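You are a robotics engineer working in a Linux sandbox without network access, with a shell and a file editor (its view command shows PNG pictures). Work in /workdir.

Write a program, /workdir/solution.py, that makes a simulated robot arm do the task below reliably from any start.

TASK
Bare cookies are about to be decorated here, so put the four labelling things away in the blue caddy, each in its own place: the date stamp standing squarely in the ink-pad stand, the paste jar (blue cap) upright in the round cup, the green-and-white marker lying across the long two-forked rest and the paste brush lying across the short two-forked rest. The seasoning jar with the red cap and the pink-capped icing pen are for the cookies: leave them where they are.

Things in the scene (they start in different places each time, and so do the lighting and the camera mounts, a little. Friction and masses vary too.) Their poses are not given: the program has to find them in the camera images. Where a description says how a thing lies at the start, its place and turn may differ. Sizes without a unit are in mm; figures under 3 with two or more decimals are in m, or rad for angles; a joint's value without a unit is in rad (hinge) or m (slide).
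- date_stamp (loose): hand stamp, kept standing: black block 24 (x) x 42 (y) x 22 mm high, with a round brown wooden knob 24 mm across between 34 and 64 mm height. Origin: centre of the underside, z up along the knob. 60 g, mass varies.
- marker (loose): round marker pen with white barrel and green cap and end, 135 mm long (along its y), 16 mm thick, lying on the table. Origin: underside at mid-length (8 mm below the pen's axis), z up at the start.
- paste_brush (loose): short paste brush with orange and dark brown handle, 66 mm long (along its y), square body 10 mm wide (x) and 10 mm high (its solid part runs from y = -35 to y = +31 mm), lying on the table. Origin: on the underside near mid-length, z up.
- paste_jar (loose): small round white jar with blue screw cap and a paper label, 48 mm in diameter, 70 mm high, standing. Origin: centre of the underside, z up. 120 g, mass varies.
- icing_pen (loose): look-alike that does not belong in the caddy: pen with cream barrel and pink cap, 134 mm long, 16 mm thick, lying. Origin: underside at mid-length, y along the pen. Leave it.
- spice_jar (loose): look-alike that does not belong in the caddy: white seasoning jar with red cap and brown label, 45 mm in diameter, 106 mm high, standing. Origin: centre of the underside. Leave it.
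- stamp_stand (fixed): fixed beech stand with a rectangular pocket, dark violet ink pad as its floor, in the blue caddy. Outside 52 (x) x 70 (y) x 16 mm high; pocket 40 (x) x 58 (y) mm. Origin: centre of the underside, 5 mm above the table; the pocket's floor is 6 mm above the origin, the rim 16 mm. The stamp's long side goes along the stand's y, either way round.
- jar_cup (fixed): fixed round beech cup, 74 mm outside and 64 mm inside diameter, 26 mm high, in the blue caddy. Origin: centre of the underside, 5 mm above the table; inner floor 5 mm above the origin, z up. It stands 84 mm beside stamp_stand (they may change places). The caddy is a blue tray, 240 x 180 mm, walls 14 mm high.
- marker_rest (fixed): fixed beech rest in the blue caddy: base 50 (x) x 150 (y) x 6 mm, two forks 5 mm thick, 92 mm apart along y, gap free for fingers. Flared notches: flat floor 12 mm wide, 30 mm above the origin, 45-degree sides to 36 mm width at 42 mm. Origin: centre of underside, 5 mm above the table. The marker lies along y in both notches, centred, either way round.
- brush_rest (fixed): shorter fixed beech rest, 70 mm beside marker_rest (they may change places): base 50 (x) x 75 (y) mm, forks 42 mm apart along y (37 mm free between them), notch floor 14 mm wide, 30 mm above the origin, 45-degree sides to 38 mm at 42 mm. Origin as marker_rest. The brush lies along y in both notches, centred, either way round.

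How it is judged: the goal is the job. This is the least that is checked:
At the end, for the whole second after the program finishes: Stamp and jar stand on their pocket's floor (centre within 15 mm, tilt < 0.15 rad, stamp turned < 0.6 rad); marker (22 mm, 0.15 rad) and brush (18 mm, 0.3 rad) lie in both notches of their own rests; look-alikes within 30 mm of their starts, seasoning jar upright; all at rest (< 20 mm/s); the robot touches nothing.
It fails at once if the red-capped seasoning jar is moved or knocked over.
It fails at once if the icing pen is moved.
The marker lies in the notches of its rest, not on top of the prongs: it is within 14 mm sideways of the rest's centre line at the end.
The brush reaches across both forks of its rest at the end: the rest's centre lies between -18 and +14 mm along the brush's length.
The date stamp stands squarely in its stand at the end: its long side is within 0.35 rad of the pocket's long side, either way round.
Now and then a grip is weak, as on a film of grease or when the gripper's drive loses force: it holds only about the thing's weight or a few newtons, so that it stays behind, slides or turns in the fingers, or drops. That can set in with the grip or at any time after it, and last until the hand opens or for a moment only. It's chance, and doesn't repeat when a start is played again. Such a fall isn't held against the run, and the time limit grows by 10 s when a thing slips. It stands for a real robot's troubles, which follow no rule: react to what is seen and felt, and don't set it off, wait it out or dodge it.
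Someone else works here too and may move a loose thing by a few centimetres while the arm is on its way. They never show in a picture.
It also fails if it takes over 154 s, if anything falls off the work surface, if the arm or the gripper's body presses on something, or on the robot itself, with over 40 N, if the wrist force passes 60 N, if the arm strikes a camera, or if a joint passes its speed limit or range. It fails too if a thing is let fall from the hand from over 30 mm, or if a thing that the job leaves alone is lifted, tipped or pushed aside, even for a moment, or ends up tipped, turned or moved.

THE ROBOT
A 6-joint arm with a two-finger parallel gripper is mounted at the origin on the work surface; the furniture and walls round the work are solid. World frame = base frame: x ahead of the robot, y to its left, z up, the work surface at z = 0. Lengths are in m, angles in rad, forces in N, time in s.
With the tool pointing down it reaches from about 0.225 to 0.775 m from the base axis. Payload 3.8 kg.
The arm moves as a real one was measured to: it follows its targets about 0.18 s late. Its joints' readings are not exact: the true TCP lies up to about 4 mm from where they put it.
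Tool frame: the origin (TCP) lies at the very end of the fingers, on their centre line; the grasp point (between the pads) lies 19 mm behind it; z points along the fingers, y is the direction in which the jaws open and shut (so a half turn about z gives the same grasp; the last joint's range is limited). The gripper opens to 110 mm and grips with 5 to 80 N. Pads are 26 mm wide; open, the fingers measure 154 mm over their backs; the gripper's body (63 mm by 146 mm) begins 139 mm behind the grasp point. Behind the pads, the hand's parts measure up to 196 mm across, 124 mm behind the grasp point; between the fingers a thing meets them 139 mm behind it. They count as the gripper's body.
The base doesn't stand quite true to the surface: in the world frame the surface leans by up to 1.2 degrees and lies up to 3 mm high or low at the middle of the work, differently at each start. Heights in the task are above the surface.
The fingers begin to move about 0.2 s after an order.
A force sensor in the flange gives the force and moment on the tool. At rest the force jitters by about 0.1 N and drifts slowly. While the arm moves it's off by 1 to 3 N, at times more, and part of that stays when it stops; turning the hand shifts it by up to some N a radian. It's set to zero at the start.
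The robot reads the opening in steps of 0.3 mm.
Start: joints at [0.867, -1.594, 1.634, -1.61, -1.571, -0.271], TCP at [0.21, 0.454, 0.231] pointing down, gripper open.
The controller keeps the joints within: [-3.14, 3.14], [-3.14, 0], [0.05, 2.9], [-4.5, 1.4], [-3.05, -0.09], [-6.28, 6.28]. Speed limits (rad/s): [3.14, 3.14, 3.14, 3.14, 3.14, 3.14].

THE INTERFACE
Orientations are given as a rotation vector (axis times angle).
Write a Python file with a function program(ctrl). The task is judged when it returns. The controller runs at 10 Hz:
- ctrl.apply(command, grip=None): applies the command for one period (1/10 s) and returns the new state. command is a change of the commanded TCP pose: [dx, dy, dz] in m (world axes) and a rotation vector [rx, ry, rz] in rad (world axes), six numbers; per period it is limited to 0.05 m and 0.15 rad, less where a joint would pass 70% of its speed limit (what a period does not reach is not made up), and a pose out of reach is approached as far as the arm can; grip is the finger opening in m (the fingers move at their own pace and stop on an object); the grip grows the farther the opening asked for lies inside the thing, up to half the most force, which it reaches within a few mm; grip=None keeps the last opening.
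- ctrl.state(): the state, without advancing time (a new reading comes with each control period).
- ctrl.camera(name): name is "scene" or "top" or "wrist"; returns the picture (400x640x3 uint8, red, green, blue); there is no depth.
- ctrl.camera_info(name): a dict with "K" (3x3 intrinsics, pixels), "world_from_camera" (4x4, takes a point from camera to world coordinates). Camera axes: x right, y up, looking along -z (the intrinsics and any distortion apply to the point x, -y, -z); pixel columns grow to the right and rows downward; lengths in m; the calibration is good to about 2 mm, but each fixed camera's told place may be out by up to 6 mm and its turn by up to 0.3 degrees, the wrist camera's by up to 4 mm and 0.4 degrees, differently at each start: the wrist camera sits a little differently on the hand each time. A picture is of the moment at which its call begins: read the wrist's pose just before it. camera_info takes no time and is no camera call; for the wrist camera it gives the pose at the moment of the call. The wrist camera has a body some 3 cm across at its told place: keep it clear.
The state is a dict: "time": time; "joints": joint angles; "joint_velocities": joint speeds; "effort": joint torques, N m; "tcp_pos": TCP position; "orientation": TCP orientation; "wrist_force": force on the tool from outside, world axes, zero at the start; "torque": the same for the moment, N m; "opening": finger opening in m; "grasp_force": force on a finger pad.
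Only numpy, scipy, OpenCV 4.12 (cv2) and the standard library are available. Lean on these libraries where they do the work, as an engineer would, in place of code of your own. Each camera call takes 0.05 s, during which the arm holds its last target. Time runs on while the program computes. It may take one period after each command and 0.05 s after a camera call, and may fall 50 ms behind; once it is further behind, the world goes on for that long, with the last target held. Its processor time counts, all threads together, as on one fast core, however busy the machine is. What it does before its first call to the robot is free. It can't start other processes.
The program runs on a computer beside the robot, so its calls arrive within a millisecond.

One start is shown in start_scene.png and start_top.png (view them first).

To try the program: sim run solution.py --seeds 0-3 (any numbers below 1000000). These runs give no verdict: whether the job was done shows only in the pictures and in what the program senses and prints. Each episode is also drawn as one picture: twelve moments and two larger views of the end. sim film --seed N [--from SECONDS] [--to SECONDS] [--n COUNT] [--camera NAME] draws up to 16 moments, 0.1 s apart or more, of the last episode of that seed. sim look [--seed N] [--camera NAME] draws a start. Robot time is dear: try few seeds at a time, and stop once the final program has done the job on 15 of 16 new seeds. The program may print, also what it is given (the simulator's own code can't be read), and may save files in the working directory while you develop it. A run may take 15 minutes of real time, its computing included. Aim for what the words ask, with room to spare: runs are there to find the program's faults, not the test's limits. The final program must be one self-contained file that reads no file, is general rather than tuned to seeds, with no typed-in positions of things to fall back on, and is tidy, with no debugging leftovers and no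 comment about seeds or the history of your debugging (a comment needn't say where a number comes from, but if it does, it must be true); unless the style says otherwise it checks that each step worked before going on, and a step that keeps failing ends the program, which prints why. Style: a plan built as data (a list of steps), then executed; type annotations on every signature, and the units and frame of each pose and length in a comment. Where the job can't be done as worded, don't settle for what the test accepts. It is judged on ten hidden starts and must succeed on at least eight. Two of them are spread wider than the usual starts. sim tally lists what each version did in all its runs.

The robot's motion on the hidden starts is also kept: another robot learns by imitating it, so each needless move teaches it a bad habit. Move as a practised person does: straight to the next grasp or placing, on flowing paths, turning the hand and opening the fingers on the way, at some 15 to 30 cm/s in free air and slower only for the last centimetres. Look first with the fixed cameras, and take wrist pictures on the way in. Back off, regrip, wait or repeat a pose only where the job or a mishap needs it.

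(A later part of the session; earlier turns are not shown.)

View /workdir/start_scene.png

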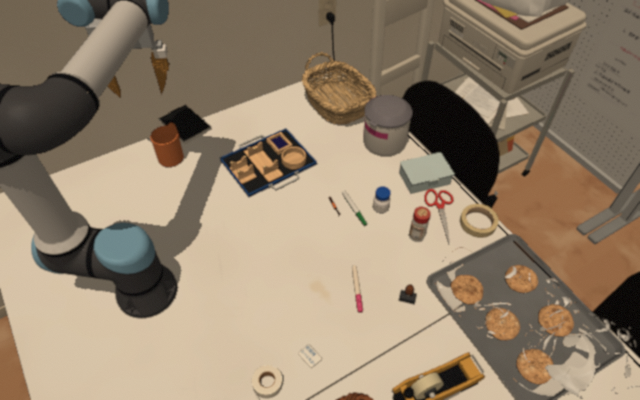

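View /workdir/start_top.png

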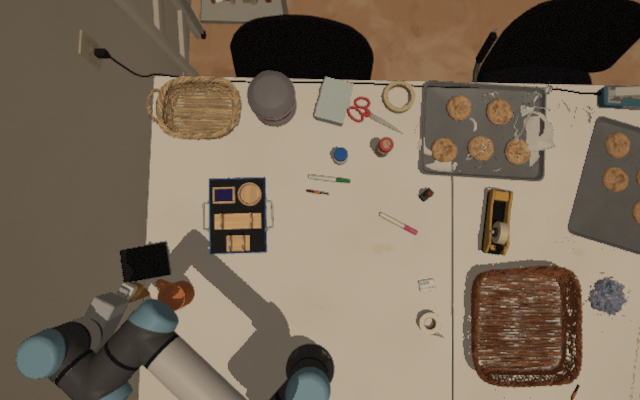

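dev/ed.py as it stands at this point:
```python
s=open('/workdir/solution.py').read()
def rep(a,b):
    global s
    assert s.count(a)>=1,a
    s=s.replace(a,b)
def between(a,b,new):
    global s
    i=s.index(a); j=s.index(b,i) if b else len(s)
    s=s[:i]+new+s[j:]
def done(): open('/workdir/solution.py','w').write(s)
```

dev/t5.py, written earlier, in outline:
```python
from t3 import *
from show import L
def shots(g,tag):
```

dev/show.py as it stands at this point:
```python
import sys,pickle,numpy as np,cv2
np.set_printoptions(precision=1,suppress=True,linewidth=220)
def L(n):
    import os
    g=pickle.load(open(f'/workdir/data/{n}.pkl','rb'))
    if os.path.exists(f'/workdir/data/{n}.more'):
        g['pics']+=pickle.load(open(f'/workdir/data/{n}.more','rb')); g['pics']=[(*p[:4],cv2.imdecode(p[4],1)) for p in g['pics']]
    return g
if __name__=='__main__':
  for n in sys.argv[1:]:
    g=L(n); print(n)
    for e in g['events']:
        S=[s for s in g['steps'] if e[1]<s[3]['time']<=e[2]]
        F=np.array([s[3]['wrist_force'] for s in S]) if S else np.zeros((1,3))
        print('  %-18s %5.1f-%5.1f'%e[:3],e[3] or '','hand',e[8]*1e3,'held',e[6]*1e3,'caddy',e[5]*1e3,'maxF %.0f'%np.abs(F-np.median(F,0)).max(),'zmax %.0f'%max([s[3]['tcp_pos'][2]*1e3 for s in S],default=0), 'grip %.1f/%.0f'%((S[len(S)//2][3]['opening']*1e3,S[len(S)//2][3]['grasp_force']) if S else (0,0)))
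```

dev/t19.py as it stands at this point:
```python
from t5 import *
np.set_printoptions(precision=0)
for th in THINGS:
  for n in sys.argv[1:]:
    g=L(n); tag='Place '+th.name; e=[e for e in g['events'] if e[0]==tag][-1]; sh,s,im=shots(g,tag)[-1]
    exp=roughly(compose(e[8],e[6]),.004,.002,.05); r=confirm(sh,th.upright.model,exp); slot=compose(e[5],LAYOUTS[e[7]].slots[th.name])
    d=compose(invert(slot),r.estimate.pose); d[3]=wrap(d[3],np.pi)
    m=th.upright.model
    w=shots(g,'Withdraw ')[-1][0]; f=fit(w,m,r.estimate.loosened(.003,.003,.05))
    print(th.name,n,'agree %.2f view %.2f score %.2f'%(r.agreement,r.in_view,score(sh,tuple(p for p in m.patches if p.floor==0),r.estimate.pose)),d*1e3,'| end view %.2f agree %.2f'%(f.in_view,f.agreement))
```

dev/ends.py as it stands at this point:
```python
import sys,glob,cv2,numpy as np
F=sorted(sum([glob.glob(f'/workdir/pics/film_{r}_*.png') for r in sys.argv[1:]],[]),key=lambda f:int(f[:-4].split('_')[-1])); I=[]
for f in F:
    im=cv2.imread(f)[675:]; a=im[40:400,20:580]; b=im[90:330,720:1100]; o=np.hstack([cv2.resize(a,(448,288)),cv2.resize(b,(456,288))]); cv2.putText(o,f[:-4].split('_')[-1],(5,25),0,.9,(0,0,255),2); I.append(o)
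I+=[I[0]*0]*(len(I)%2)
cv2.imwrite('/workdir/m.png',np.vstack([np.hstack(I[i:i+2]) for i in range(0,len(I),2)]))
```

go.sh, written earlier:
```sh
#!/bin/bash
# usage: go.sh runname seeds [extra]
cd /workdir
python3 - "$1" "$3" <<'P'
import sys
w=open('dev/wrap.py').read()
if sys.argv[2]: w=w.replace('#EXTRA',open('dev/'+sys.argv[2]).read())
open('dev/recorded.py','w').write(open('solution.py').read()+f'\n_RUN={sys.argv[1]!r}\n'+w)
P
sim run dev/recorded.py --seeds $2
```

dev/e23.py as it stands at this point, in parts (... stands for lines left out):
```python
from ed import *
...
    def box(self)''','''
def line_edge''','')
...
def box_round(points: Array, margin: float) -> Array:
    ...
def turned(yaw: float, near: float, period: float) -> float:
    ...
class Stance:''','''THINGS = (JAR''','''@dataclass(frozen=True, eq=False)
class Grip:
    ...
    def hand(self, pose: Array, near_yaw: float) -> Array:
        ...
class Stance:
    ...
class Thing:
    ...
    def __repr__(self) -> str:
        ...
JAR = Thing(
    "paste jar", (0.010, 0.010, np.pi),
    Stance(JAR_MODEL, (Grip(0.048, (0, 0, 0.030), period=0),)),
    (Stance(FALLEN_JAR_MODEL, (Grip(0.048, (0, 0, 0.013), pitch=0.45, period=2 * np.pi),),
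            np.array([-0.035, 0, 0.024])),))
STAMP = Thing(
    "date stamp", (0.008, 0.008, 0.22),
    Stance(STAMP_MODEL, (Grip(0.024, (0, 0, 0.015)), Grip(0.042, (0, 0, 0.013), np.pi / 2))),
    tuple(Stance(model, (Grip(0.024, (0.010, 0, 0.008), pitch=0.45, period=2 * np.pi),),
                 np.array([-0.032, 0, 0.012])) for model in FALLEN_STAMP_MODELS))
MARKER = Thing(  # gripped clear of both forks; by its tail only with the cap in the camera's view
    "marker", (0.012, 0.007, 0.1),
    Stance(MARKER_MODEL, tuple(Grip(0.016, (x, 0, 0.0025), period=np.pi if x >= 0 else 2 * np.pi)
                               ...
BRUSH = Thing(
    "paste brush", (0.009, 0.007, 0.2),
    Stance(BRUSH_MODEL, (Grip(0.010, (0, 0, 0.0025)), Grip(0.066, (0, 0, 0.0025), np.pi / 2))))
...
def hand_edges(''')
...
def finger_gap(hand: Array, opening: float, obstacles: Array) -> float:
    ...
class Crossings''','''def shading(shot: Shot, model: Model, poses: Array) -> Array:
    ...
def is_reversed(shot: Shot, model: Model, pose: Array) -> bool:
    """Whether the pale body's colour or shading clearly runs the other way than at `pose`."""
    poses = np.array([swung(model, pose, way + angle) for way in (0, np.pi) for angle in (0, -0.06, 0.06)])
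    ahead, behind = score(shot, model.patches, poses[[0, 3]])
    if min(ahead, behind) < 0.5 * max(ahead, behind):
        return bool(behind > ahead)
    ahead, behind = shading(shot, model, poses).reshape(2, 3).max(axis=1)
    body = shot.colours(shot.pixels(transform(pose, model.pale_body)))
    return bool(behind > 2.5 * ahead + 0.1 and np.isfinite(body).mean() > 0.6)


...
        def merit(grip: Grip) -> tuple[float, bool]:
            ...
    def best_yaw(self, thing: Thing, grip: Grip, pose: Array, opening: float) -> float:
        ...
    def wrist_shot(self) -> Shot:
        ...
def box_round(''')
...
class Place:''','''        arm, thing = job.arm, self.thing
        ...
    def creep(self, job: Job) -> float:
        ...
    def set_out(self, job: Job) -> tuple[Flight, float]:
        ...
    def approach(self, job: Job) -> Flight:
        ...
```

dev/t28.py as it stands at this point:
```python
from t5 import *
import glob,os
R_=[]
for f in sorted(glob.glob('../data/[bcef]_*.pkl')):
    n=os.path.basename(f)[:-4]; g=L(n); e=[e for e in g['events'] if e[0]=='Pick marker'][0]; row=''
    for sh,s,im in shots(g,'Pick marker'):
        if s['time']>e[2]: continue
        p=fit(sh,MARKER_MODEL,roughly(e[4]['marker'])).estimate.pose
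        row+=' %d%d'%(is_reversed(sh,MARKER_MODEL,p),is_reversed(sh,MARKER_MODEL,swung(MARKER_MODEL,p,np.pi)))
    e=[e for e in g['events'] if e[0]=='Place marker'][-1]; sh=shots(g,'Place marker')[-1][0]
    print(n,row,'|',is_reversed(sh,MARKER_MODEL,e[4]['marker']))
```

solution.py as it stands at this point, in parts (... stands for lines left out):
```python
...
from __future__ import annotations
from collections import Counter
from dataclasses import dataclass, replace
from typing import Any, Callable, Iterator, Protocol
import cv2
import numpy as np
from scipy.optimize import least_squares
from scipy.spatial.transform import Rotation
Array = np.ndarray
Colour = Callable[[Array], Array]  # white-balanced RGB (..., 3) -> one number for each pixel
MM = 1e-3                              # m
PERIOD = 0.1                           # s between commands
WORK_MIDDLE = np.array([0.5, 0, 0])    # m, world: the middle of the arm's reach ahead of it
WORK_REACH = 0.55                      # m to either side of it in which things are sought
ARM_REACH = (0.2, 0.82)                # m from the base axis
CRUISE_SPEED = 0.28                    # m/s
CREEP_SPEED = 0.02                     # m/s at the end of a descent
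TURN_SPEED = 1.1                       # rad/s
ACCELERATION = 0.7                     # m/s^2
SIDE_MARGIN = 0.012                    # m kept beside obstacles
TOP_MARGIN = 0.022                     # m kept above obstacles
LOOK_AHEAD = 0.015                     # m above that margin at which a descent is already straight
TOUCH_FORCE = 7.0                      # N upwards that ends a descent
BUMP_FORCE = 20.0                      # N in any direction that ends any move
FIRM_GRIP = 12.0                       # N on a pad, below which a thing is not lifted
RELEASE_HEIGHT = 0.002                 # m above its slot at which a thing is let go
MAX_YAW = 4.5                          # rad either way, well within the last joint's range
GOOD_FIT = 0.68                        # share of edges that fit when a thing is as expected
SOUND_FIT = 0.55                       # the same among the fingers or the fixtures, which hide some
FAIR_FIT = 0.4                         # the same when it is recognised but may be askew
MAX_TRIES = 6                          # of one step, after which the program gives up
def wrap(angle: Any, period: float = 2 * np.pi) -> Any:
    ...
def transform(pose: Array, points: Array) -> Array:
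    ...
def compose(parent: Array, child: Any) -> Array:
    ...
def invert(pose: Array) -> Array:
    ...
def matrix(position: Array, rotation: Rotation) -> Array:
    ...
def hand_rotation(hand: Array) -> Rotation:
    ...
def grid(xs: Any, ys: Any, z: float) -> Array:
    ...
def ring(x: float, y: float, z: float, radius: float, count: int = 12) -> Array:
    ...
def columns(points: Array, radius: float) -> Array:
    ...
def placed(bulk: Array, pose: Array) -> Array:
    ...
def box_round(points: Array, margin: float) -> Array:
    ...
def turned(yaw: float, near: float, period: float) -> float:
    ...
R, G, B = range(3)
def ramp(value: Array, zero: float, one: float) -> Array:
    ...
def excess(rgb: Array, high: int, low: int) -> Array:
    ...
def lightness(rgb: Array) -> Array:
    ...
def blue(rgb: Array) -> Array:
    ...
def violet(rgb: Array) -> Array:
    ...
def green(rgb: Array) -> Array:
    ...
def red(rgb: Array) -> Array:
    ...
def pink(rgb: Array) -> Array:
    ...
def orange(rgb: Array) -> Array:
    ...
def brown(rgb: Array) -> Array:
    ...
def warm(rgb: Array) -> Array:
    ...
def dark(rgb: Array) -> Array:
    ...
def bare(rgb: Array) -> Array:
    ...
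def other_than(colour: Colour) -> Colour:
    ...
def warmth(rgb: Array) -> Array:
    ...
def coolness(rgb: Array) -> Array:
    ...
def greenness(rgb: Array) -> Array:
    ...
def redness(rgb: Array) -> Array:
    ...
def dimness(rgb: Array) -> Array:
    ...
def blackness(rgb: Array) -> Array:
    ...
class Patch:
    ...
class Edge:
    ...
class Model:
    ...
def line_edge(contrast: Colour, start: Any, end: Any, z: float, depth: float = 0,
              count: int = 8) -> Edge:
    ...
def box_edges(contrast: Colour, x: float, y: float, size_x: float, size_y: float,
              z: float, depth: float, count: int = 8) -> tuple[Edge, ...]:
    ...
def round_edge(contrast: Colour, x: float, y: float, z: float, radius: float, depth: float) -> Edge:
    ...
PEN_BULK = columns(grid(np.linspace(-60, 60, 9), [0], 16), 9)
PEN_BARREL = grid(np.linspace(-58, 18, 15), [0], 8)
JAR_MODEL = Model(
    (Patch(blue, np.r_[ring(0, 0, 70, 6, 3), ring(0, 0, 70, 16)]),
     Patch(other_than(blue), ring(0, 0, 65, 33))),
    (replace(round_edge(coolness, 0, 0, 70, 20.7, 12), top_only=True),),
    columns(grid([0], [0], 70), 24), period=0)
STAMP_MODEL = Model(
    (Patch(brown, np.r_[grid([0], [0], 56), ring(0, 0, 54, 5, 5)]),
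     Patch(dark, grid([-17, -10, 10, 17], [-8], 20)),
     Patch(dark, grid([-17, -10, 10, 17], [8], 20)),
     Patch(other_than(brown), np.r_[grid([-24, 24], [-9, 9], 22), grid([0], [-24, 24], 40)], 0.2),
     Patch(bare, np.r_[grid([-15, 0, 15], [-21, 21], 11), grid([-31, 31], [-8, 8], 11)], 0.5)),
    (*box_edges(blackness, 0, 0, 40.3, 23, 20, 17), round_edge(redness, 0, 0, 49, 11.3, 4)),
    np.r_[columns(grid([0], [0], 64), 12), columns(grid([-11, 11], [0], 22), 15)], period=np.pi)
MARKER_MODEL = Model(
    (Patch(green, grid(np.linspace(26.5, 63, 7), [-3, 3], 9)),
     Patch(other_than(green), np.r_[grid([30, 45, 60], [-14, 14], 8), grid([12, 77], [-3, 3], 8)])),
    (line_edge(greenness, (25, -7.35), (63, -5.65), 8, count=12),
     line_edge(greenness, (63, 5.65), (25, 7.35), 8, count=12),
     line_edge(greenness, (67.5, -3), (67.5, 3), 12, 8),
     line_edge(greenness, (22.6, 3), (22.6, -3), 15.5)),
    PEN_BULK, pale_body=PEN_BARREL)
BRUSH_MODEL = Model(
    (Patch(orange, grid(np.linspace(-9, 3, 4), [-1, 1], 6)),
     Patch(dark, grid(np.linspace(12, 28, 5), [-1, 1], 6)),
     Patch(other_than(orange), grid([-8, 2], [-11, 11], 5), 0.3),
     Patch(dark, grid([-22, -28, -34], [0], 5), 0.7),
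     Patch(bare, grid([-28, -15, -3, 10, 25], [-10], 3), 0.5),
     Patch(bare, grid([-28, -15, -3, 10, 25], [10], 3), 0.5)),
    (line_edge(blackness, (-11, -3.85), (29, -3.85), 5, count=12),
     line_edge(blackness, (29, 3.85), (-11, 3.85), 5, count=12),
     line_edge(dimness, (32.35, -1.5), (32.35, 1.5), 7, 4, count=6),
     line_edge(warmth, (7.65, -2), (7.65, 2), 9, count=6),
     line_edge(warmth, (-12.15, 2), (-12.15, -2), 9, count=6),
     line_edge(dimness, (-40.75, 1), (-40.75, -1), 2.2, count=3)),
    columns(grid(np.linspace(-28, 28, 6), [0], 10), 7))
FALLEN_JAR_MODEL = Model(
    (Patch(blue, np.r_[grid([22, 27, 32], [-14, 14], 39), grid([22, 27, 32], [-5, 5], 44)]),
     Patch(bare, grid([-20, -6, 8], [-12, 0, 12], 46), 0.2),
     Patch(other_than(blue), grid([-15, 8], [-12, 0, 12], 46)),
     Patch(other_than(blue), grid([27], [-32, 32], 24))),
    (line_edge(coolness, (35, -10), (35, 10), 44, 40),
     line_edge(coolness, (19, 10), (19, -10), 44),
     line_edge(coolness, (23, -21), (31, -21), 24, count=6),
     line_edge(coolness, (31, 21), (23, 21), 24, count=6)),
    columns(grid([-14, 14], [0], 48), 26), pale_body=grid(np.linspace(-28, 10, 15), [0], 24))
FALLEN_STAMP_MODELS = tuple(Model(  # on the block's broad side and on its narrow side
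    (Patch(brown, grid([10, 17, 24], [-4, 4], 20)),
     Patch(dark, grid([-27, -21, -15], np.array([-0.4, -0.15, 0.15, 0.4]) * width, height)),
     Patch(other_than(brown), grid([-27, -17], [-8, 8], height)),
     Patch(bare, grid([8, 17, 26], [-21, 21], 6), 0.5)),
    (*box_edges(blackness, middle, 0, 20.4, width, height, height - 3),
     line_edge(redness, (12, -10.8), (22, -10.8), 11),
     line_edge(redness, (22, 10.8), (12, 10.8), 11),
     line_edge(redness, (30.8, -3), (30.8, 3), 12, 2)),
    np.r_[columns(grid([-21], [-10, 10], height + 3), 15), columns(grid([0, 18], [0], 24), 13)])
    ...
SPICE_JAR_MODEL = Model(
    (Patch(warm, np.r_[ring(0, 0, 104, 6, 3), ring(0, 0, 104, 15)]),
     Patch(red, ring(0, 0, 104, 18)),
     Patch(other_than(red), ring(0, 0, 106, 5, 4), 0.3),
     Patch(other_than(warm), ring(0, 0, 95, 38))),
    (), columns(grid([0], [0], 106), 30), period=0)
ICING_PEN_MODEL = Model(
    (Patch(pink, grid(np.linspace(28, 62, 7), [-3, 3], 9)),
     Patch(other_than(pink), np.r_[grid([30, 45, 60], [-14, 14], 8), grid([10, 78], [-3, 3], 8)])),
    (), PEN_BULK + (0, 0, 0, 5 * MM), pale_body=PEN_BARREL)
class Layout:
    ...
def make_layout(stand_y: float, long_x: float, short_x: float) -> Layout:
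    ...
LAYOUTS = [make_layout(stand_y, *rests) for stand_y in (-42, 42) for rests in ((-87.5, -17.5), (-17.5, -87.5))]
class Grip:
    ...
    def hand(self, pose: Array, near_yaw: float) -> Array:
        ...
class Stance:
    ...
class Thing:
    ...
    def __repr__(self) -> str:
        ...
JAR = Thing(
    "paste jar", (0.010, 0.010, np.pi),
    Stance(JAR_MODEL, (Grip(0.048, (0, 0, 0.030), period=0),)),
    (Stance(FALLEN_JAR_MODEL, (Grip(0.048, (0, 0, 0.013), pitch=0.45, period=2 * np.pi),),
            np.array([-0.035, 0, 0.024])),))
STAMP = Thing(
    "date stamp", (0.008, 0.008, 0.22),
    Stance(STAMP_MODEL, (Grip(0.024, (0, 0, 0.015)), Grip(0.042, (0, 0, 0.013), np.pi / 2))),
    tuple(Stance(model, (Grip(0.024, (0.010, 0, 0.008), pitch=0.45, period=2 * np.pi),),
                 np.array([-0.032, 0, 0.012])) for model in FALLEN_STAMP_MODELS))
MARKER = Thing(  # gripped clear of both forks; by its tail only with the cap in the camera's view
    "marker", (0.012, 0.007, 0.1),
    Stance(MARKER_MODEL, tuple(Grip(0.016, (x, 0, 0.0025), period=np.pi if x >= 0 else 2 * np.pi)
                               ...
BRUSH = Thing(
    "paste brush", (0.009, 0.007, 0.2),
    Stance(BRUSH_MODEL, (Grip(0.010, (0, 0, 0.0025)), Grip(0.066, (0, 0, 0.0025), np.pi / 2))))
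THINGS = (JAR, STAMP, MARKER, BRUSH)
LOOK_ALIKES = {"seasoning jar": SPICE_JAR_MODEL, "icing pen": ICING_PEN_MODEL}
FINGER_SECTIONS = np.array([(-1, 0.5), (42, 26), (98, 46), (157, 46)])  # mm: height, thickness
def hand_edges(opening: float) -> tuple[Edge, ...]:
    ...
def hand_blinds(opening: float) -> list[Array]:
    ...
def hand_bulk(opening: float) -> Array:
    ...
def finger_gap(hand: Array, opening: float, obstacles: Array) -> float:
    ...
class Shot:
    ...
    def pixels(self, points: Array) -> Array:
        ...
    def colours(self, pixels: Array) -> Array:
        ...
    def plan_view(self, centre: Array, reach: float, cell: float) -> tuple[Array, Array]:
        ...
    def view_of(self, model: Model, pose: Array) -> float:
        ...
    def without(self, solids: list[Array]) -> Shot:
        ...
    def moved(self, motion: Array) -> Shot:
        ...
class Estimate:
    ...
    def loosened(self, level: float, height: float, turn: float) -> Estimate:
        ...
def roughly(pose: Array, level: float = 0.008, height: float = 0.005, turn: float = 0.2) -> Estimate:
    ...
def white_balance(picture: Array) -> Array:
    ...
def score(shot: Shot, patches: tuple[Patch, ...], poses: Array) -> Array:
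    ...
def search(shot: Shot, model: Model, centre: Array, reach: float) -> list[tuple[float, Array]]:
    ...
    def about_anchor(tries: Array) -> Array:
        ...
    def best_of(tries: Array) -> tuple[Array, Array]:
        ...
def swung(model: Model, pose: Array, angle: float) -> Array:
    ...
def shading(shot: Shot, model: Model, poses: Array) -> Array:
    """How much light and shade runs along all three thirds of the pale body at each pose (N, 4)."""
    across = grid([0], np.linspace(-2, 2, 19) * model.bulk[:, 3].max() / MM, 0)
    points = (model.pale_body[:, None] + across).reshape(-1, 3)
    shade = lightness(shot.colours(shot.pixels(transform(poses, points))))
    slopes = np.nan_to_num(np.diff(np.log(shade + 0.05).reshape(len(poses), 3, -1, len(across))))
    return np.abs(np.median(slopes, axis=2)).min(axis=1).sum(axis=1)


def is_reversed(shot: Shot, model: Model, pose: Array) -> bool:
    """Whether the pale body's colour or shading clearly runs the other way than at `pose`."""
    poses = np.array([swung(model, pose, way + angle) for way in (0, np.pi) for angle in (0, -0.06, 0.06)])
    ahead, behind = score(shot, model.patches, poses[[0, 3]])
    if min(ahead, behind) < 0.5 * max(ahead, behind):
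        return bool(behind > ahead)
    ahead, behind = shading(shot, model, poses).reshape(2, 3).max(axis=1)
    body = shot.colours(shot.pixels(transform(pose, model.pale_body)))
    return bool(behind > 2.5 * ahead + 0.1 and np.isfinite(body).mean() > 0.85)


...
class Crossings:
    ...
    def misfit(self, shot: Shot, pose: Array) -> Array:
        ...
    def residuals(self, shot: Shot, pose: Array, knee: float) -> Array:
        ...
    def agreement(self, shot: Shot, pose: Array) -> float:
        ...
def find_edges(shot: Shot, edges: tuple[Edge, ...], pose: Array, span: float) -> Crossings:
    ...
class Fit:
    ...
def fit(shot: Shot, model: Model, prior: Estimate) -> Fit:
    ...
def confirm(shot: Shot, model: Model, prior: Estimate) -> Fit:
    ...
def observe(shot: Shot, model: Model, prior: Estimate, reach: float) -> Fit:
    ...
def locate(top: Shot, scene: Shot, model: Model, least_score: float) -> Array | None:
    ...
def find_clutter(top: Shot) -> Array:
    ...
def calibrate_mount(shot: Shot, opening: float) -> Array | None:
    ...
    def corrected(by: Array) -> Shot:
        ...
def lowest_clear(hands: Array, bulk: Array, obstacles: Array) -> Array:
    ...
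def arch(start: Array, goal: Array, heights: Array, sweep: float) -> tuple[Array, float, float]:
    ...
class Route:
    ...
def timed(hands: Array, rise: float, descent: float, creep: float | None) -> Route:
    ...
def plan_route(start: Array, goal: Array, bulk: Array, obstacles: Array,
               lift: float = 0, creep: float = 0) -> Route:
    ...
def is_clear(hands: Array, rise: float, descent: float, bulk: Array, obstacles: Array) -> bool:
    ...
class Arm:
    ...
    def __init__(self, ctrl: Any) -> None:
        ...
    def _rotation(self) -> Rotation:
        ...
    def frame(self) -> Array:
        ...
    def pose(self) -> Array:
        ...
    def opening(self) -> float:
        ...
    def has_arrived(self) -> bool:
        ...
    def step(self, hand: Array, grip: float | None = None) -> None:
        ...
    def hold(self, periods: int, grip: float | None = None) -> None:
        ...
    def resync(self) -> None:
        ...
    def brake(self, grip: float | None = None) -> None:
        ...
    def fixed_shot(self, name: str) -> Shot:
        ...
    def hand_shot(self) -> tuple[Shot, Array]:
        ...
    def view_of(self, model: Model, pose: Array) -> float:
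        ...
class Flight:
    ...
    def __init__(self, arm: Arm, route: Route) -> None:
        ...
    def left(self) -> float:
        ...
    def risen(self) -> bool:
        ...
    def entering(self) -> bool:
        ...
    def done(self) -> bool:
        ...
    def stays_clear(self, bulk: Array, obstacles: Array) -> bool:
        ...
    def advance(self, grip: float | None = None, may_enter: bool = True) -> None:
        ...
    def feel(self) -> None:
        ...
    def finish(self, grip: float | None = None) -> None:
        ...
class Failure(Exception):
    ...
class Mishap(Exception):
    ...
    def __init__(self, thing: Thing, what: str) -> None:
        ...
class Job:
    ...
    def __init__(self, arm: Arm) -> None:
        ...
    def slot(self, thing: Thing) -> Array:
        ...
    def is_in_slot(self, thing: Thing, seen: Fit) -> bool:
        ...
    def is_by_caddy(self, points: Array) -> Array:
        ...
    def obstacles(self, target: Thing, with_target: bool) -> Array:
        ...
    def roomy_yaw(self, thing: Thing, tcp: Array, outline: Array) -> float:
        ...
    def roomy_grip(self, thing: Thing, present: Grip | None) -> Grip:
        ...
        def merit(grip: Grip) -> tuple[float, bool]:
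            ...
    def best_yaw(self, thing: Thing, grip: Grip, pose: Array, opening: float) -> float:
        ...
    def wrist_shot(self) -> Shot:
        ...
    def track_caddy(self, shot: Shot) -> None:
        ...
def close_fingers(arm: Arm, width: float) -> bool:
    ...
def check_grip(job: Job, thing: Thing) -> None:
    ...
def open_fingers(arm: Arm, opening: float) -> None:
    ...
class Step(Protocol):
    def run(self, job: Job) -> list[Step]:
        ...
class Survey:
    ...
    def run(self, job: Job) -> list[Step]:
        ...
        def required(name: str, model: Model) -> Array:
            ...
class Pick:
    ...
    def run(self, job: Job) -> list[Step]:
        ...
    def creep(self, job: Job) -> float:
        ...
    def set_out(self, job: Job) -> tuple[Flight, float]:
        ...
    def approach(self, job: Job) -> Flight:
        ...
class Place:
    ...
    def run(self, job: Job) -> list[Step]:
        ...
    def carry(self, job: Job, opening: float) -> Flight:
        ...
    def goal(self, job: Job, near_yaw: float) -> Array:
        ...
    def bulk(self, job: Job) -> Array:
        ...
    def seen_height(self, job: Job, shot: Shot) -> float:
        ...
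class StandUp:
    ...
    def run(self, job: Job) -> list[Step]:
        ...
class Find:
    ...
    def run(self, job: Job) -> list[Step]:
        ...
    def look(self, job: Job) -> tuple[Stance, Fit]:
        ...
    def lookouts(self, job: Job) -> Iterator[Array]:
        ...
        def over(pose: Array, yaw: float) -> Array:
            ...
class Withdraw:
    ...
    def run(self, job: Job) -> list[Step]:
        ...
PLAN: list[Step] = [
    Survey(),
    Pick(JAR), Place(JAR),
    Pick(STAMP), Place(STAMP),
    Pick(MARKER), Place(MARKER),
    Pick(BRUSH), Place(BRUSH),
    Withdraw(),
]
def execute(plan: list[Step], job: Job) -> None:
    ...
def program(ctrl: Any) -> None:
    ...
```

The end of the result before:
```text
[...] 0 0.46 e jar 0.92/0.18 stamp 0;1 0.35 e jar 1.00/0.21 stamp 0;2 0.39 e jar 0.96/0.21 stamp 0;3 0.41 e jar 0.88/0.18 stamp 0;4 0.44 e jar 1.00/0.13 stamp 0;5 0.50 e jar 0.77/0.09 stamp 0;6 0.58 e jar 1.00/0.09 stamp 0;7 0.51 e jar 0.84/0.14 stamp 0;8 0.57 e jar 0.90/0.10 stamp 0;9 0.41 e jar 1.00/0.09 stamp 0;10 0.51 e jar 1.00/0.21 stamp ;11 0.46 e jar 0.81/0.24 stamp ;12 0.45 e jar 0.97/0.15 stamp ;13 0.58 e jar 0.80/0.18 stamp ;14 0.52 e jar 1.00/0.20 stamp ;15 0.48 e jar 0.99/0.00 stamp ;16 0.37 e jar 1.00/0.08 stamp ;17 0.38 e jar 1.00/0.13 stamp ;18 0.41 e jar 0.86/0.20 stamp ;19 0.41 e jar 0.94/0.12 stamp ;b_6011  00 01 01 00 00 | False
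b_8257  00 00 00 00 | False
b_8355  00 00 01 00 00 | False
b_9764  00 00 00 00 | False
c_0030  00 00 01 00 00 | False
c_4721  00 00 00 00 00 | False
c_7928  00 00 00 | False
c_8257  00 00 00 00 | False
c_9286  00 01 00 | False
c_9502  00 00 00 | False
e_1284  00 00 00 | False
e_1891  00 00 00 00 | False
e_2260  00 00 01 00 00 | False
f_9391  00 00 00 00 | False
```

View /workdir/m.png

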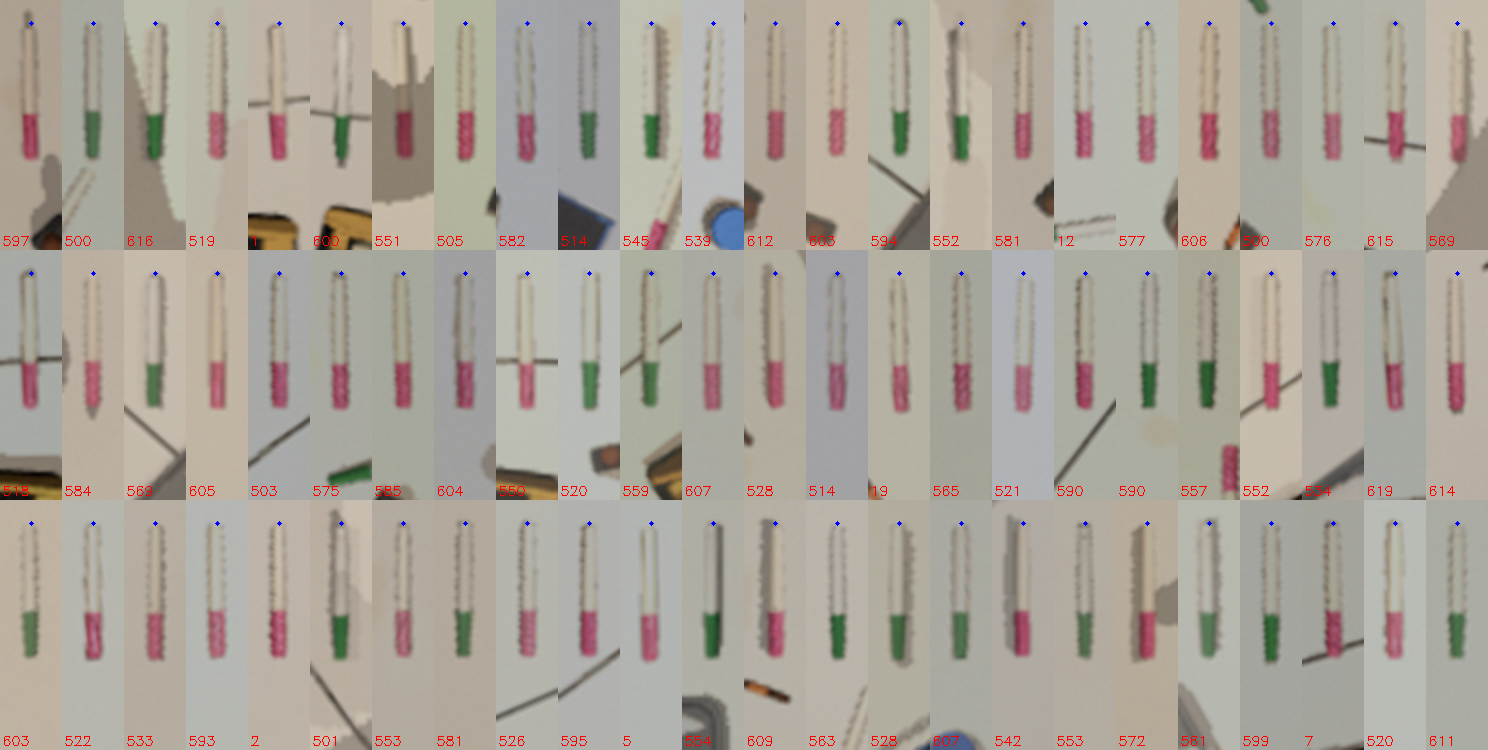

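```bash
cd /workdir/dev && python3 - <<'E'
from ed import *
between('''    """How much light and shade runs along all three''','''    across =''','''    """How much light and shade runs along every third of the pale body in view, at each pose (N, 4)."""
''')
between('''    slopes = np.nan_to_num(np.diff(np.log(shade''','''

def is_reversed''','''    slopes = np.diff(np.log(shade + 0.05).reshape(len(poses), 3, -1, len(across)))
    return np.nansum(np.fmin.reduce(np.abs(np.median(slopes, axis=2)), axis=1), axis=1)
''')
rep('np.isfinite(body).mean() > 0.85','np.isfinite(body).mean() > 0.6')
done()
E
cat > t28.py <<'E'
from t5 import *
import glob,os
for f in sorted(glob.glob('../data/[bcef]_*.pkl')):
    n=os.path.basename(f)[:-4]; g=L(n); e=[e for e in g['events'] if e[0]=='Pick marker'][0]; row=''; m=MARKER_MODEL
    def ev(sh,p): return shading(sh,m,np.array([swung(m,p,w+a) for w in (0,np.pi) for a in (0,-.06,.06)])).reshape(2,3).max(1)
    for sh,s,im in shots(g,'Pick marker'):
        if s['time']>e[2]: continue
        p=fit(sh,m,roughly(e[4]['marker'])).estimate.pose
        row+=' %d%d(%.2f %.2f)'%(is_reversed(sh,m,p),is_reversed(sh,m,swung(m,p,np.pi)),*ev(sh,p))
    e=[e for e in g['events'] if e[0]=='Place marker'][-1]; sh=shots(g,'Place marker')[-1][0]
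    print(n,row,'|',is_reversed(sh,m,e[4]['marker']),'%.2f %.2f'%tuple(ev(sh,e[4]['marker'])))
E
python3 t28.py
```

```text
b_6011  00(0.00 0.01) 01(0.84 0.01) 01(0.49 0.01) 01(0.31 0.01) 01(0.31 0.01) | False 0.54 0.00
b_8257  00(0.67 0.00) 00(0.67 0.28) 00(0.65 0.28) 00(0.67 0.01) | False 2.00 0.00
b_8355  00(0.81 0.00) 01(0.83 0.01) 01(0.84 0.01) 01(0.77 0.01) 01(0.78 0.01) | False 0.64 0.01
b_9764  00(0.68 0.00) 00(0.65 0.45) 00(0.71 0.00) 00(0.75 0.00) | False 1.02 0.00
c_0030  00(0.00 0.01) 00(0.01 0.01) 01(0.67 0.01) 01(0.65 0.01) 01(0.66 0.01) | False 0.63 0.08
c_4721  00(0.00 0.01) 01(0.80 0.01) 00(0.73 0.01) 00(0.70 0.02) 00(0.47 0.02) | False 1.13 0.00
c_7928  00(0.73 0.01) 00(0.36 0.02) 00(0.36 0.00) | False 0.89 0.00
c_8257  00(0.63 0.00) 00(0.66 0.28) 00(0.61 0.30) 00(0.63 0.00) | False 1.90 0.00
c_9286  01(0.23 0.01) 01(0.38 0.01) 01(0.34 0.01) | False 0.37 0.02
c_9502  01(0.96 0.20) 00(0.97 0.34) 00(0.87 0.00) | False 1.49 0.00
e_1284  01(0.51 0.02) 00(0.41 0.03) 00(0.44 0.03) | False 1.01 0.00
e_1891  00(0.89 0.00) 00(0.49 0.02) 00(0.55 0.01) 00(0.53 0.00) | False 1.16 0.00
e_2260  00(0.82 0.00) 00(0.25 0.02) 01(0.27 0.01) 01(0.29 0.01) 01(0.28 0.01) | False 0.57 0.02
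f_9391  00(0.76 0.00) 01(0.43 0.02) 01(0.54 0.01) 01(0.57 0.01) | False 0.64 0.02
```

```bash
cd /workdir/dev && ./go.sh g 516,566,588 2>&1 | tail -30
```

```text
seed 516: ran (34.73 s, 0.58 s of it while the program computed)
  peaks (forces smoothed over 0.04 s; joint_speed as a share of its limit): {'wrist_N': 2.6, 'joint_speed': 0.49}; upsets: ['date_stamp was moved 31 mm at 6.1 s']
  printed:
    All four things are in their places.
    log g_8808
seed 566: ran (35.51 s, 0.51 s of it while the program computed)
  peaks (forces smoothed over 0.04 s; joint_speed as a share of its limit): {'wrist_N': 2.31, 'joint_speed': 0.42}
  printed:
    All four things are in their places.
    log g_1364
seed 588: ran (35.31 s, 0.51 s of it while the program computed)
  peaks (forces smoothed over 0.04 s; joint_speed as a share of its limit): {'wrist_N': 2.47, 'joint_speed': 0.51}; upsets: ['date_stamp was moved 19 mm at 11.6 s']
  printed:
    All four things are in their places.
    log g_8712
seed 516 drawn, picture: /workdir/pics/film_47_516.png
seed 566 drawn, picture: /workdir/pics/film_47_566.png
seed 588 drawn, picture: /workdir/pics/film_47_588.png
3 run
```

```bash
cd /workdir/dev && python3 show.py g_8808 g_1364 g_8712; python3 t19.py g_8808 g_1364 g_8712; sim tally | tail -2; python3 ends.py 47; cp ../m.png ../m2.png; cat > t29.py <<'E'
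from show import *
I=[]
for n,th in (('g_8808','date stamp'),('g_1364','marker'),('g_8712','paste brush')):
    g=L(n); a=[p for p in g['pics'] if p[0]=='Pick '+th]; b=[p for p in g['pics'] if p[0]=='Place '+th]
    I.append(np.hstack([a[-1][4],b[-2][4],b[-1][4]]))
cv2.imwrite('../m.png',np.vstack(I)[...,::-1])
E
python3 t29.py
```

View /workdir/m.png

View /workdir/m2.png

```text
g_8808
  Survey               0.0-  0.0  hand [ 209.7  453.9  231.1 1138.    -0. ] held [0. 0. 0. 0.] caddy [519.2 307.3   1.2 -20.2] maxF 0 zmax 0 grip 0.0/0
  Pick paste jar       0.0-  5.1  hand [ 577.6 -232.2   28.5 1138.     0. ] held [ -0.    0.  -30.1   0. ] caddy [519.2 307.3   1.2 -20.2] maxF 1 zmax 231 grip 71.9/0
  Place paste jar      5.1-  9.1  hand [ 584.   252.9   44.  1138.     0.1] held [ -0.    0.  -30.1   0. ] caddy [518.1 297.2   1.  -36.8] maxF 2 zmax 132 grip 44.0/40
  Pick date stamp      9.1- 13.4  hand [633.6  -6.2  17.1 488.1   0. ] held [   0.     0.   -12.9 1570.8] caddy [518.1 297.2   1.  -36.8] maxF 3 zmax 149 grip 61.2/0
  Place date stamp    13.4- 17.2  hand [586.5 336.   31.  -38.5   0.1] held [   0.     0.   -12.9 1570.8] caddy [517.5 296.8   2.5 -38.5] maxF 2 zmax 167 grip 39.6/10
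  Pick marker         17.2- 20.6  hand [ 481.8   35.9    2.3 1035.7   -0. ] held [ 0.   0.  -2.6  0. ] caddy [517.5 296.8   2.5 -38.5] maxF 3 zmax 134 grip 40.0/0
  Place marker        20.6- 23.7  hand [ 500.9  296.7   43.5 1533.7    0. ] held [ 0.   0.  -2.6  0. ] caddy [518.4 296.1   1.1 -36.3] maxF 2 zmax 111 grip 9.4/40
  Pick paste brush    23.7- 27.9  hand [ 518.7 -303.     0.3 1333.5    0. ] held [   0.     0.    -2.5 3141.6] caddy [518.4 296.1   1.1 -36.3] maxF 2 zmax 110 grip 33.9/0
  Place paste brush   27.9- 32.1  hand [ 431.   298.1   43.2 1534.4    0. ] held [   0.     0.    -2.5 3141.6] caddy [518.5 295.1   2.1 -36.6] maxF 2 zmax 117 grip 3.0/40
  Withdraw            32.1- 33.1  hand [ 431.2  298.2  131.3 1534.5   -0.2] held [   0.     0.    -2.5 3141.6] caddy [518.5 295.1   2.1 -36.6] maxF 2 zmax 131 grip 23.9/0
g_1364
  Survey               0.0-  0.0  hand [ 209.7  453.9  231.1 1138.    -0. ] held [0. 0. 0. 0.] caddy [ 484.   258.1    0.4 6125.4] maxF 0 zmax 0 grip 0.0/0
  Pick paste jar       0.0-  4.8  hand [ 610.3  -92.8   29.3 1138.     0. ] held [  0.    0.  -30.1   0. ] caddy [ 484.   258.1    0.4 6125.4] maxF 2 zmax 231 grip 71.9/0
  Place paste jar      4.8-  8.3  hand [ 557.1  285.4   38.1 1138.     0.1] held [  0.    0.  -30.1   0. ] caddy [ 483.3  255.9   -6.4 6109.1] maxF 2 zmax 126 grip 43.7/40
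  Pick date stamp      8.3- 12.8  hand [ 406.9 -244.9   14.6 2168.9    0. ] held [  0.   0. -15.   0.] caddy [ 483.3  255.9   -6.4 6109.1] maxF 2 zmax 141 grip 48.0/0
  Place date stamp    12.8- 16.5  hand [ 543.5  203.2   23.8 1401.7    0. ] held [  0.   0. -15.   0.] caddy [ 484.   256.1   -6.4 6112.2] maxF 2 zmax 103 grip 20.8/40
  Pick marker         16.5- 20.4  hand [ 561.8 -222.4    2.   220.8   -0. ] held [66.   0.  -2.5  0. ] caddy [ 484.   256.1   -6.4 6112.2] maxF 3 zmax 127 grip 40.0/0
  Place marker        20.4- 24.2  hand [ 387.2  203.7   36.9 1398.2    0. ] held [66.   0.  -2.5  0. ] caddy [ 484.8  253.8   -5.9 6110.4] maxF 2 zmax 107 grip 9.1/40
  Pick paste brush    24.2- 28.6  hand [ 519.3 -399.9    2.7   64.8   -0. ] held [   0.     0.    -2.5 3141.6] caddy [ 484.8  253.8   -5.9 6110.4] maxF 2 zmax 108 grip 33.9/0
  Place paste brush   28.6- 32.9  hand [ 467.1  257.8   34.6 1397.3    0. ] held [   0.     0.    -2.5 3141.6] caddy [ 484.4  254.8   -6.6 6109.8] maxF 2 zmax 111 grip 6.4/40
  Withdraw            32.9- 33.9  hand [ 467.4  257.8  122.7 1397.3   -0.2] held [   0.     0.    -2.5 3141.6] caddy [ 484.4  254.8   -6.6 6109.8] maxF 1 zmax 123 grip 23.9/0
g_8712
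  Survey               0.0-  0.0  hand [ 209.7  453.9  231.1 1138.    -0. ] held [0. 0. 0. 0.] caddy [ 460.3  323.9    0.3 6086.3] maxF 0 zmax 0 grip 0.0/0
  Pick paste jar       0.0-  5.0  hand [ 690.9 -128.3   30.3 1138.     0. ] held [  0.    0.  -30.1   0. ] caddy [ 460.3  323.9    0.3 6086.3] maxF 1 zmax 231 grip 71.9/0
  Place paste jar      5.0-  9.1  hand [ 532.6  345.1   37.3 1138.     0.1] held [  0.    0.  -30.1   0. ] caddy [ 457.6  318.7   -7.3 6066.3] maxF 2 zmax 173 grip 43.7/40
  Pick date stamp      9.1- 13.9  hand [ 455.  -292.8   12.  1624.     0. ] held [  0.    0.  -15.1   0. ] caddy [ 457.6  318.7   -7.3 6066.3] maxF 2 zmax 141 grip 48.0/0
  Place date stamp    13.9- 17.9  hand [ 515.7  263.7   22.5 1360.9    0. ] held [  0.    0.  -15.1   0. ] caddy [ 458.3  319.    -7.1 6070.6] maxF 2 zmax 102 grip 21.2/40
  Pick marker         17.9- 21.7  hand [ 437.5   -3.8    0.4 2615.5    0.1] held [   0.     0.    -2.6 3141.6] caddy [ 458.3  319.    -7.1 6070.6] maxF 3 zmax 123 grip 40.0/0
  Place marker        21.7- 25.0  hand [ 373.6  335.1   37.4 1354.8    0. ] held [   0.     0.    -2.6 3141.6] caddy [ 459.1  316.6   -5.3 6066.7] maxF 4 zmax 104 grip 11.8/40
  Pick paste brush    25.0- 29.2  hand [620.8 -29.8   3.4 861.5  -0.1] held [   0.     0.    -2.6 1570.8] caddy [ 459.1  316.6   -5.3 6066.7] maxF 2 zmax 158 grip 90.0/0
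  Place paste brush   29.2- 32.8  hand [ 441.2  320.6   34.6 -211.7    0. ] held [   0.     0.    -2.6 1570.8] caddy [ 458.5  317.    -7.2 6072.6] maxF 2 zmax 123 grip 58.8/41
  Withdraw            32.8- 33.7  hand [ 441.4  320.7  122.7 -211.7   -0.5] held [   0.     0.    -2.6 1570.8] caddy [ 458.5  317.    -7.2 6072.6] maxF 2 zmax 123 grip 80.0/0
paste jar g_8808 agree 1.00 view 0.94 score 0.86 [   1.    0.    2. -396.] | end view 1.00 agree 0.94
paste jar g_1364 agree 1.00 view 0.94 score 1.00 [   1.    0.    3. -259.] | end view 1.00 agree 1.00
paste jar g_8712 agree 1.00 view 0.94 score 1.00 [   1.    1.    3. -216.] | end view 1.00 agree 1.00
date stamp g_8808 agree 0.73 view 1.00 score 1.00 [-1. -1.  6. -8.] | end view 1.00 agree 0.62
date stamp g_1364 agree 0.82 view 0.97 score 1.00 [  1.   0.   5. -11.] | end view 0.50 agree 0.56
date stamp g_8712 agree 0.81 view 0.95 score 1.00 [  2.   0.   5. -21.] | end view 1.00 agree 0.97
marker g_8808 agree 1.00 view 1.00 score 1.00 [ 0. -0. -1. -1.] | end view 1.00 agree 1.00
marker g_1364 agree 1.00 view 0.70 score 1.00 [-1. -0.  4. -2.] | end view 1.00 agree 1.00
marker g_8712 agree 1.00 view 1.00 score 1.00 [ 1. -0.  0.  6.] | end view 0.68 agree 1.00
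paste brush g_8808 agree 0.93 view 1.00 score 1.00 [ 3. -0.  6. -4.] | end view 1.00 agree 0.80
paste brush g_1364 agree 0.62 view 1.00 score 1.00 [ 0. -0.  1.  9.] | end view 1.00 agree 0.73
paste brush g_8712 agree 0.76 view 1.00 score 1.00 [ 2.  0.  2. -9.] | end view 1.00 agree 0.80
version 10, dev/recorded.py: 3 runs, on seeds 516,566,588; peak wrist force 3 N, highest fall 1 mm, largest shift of a thing to be left alone 0 mm
The program as it stands hasn't run.
```

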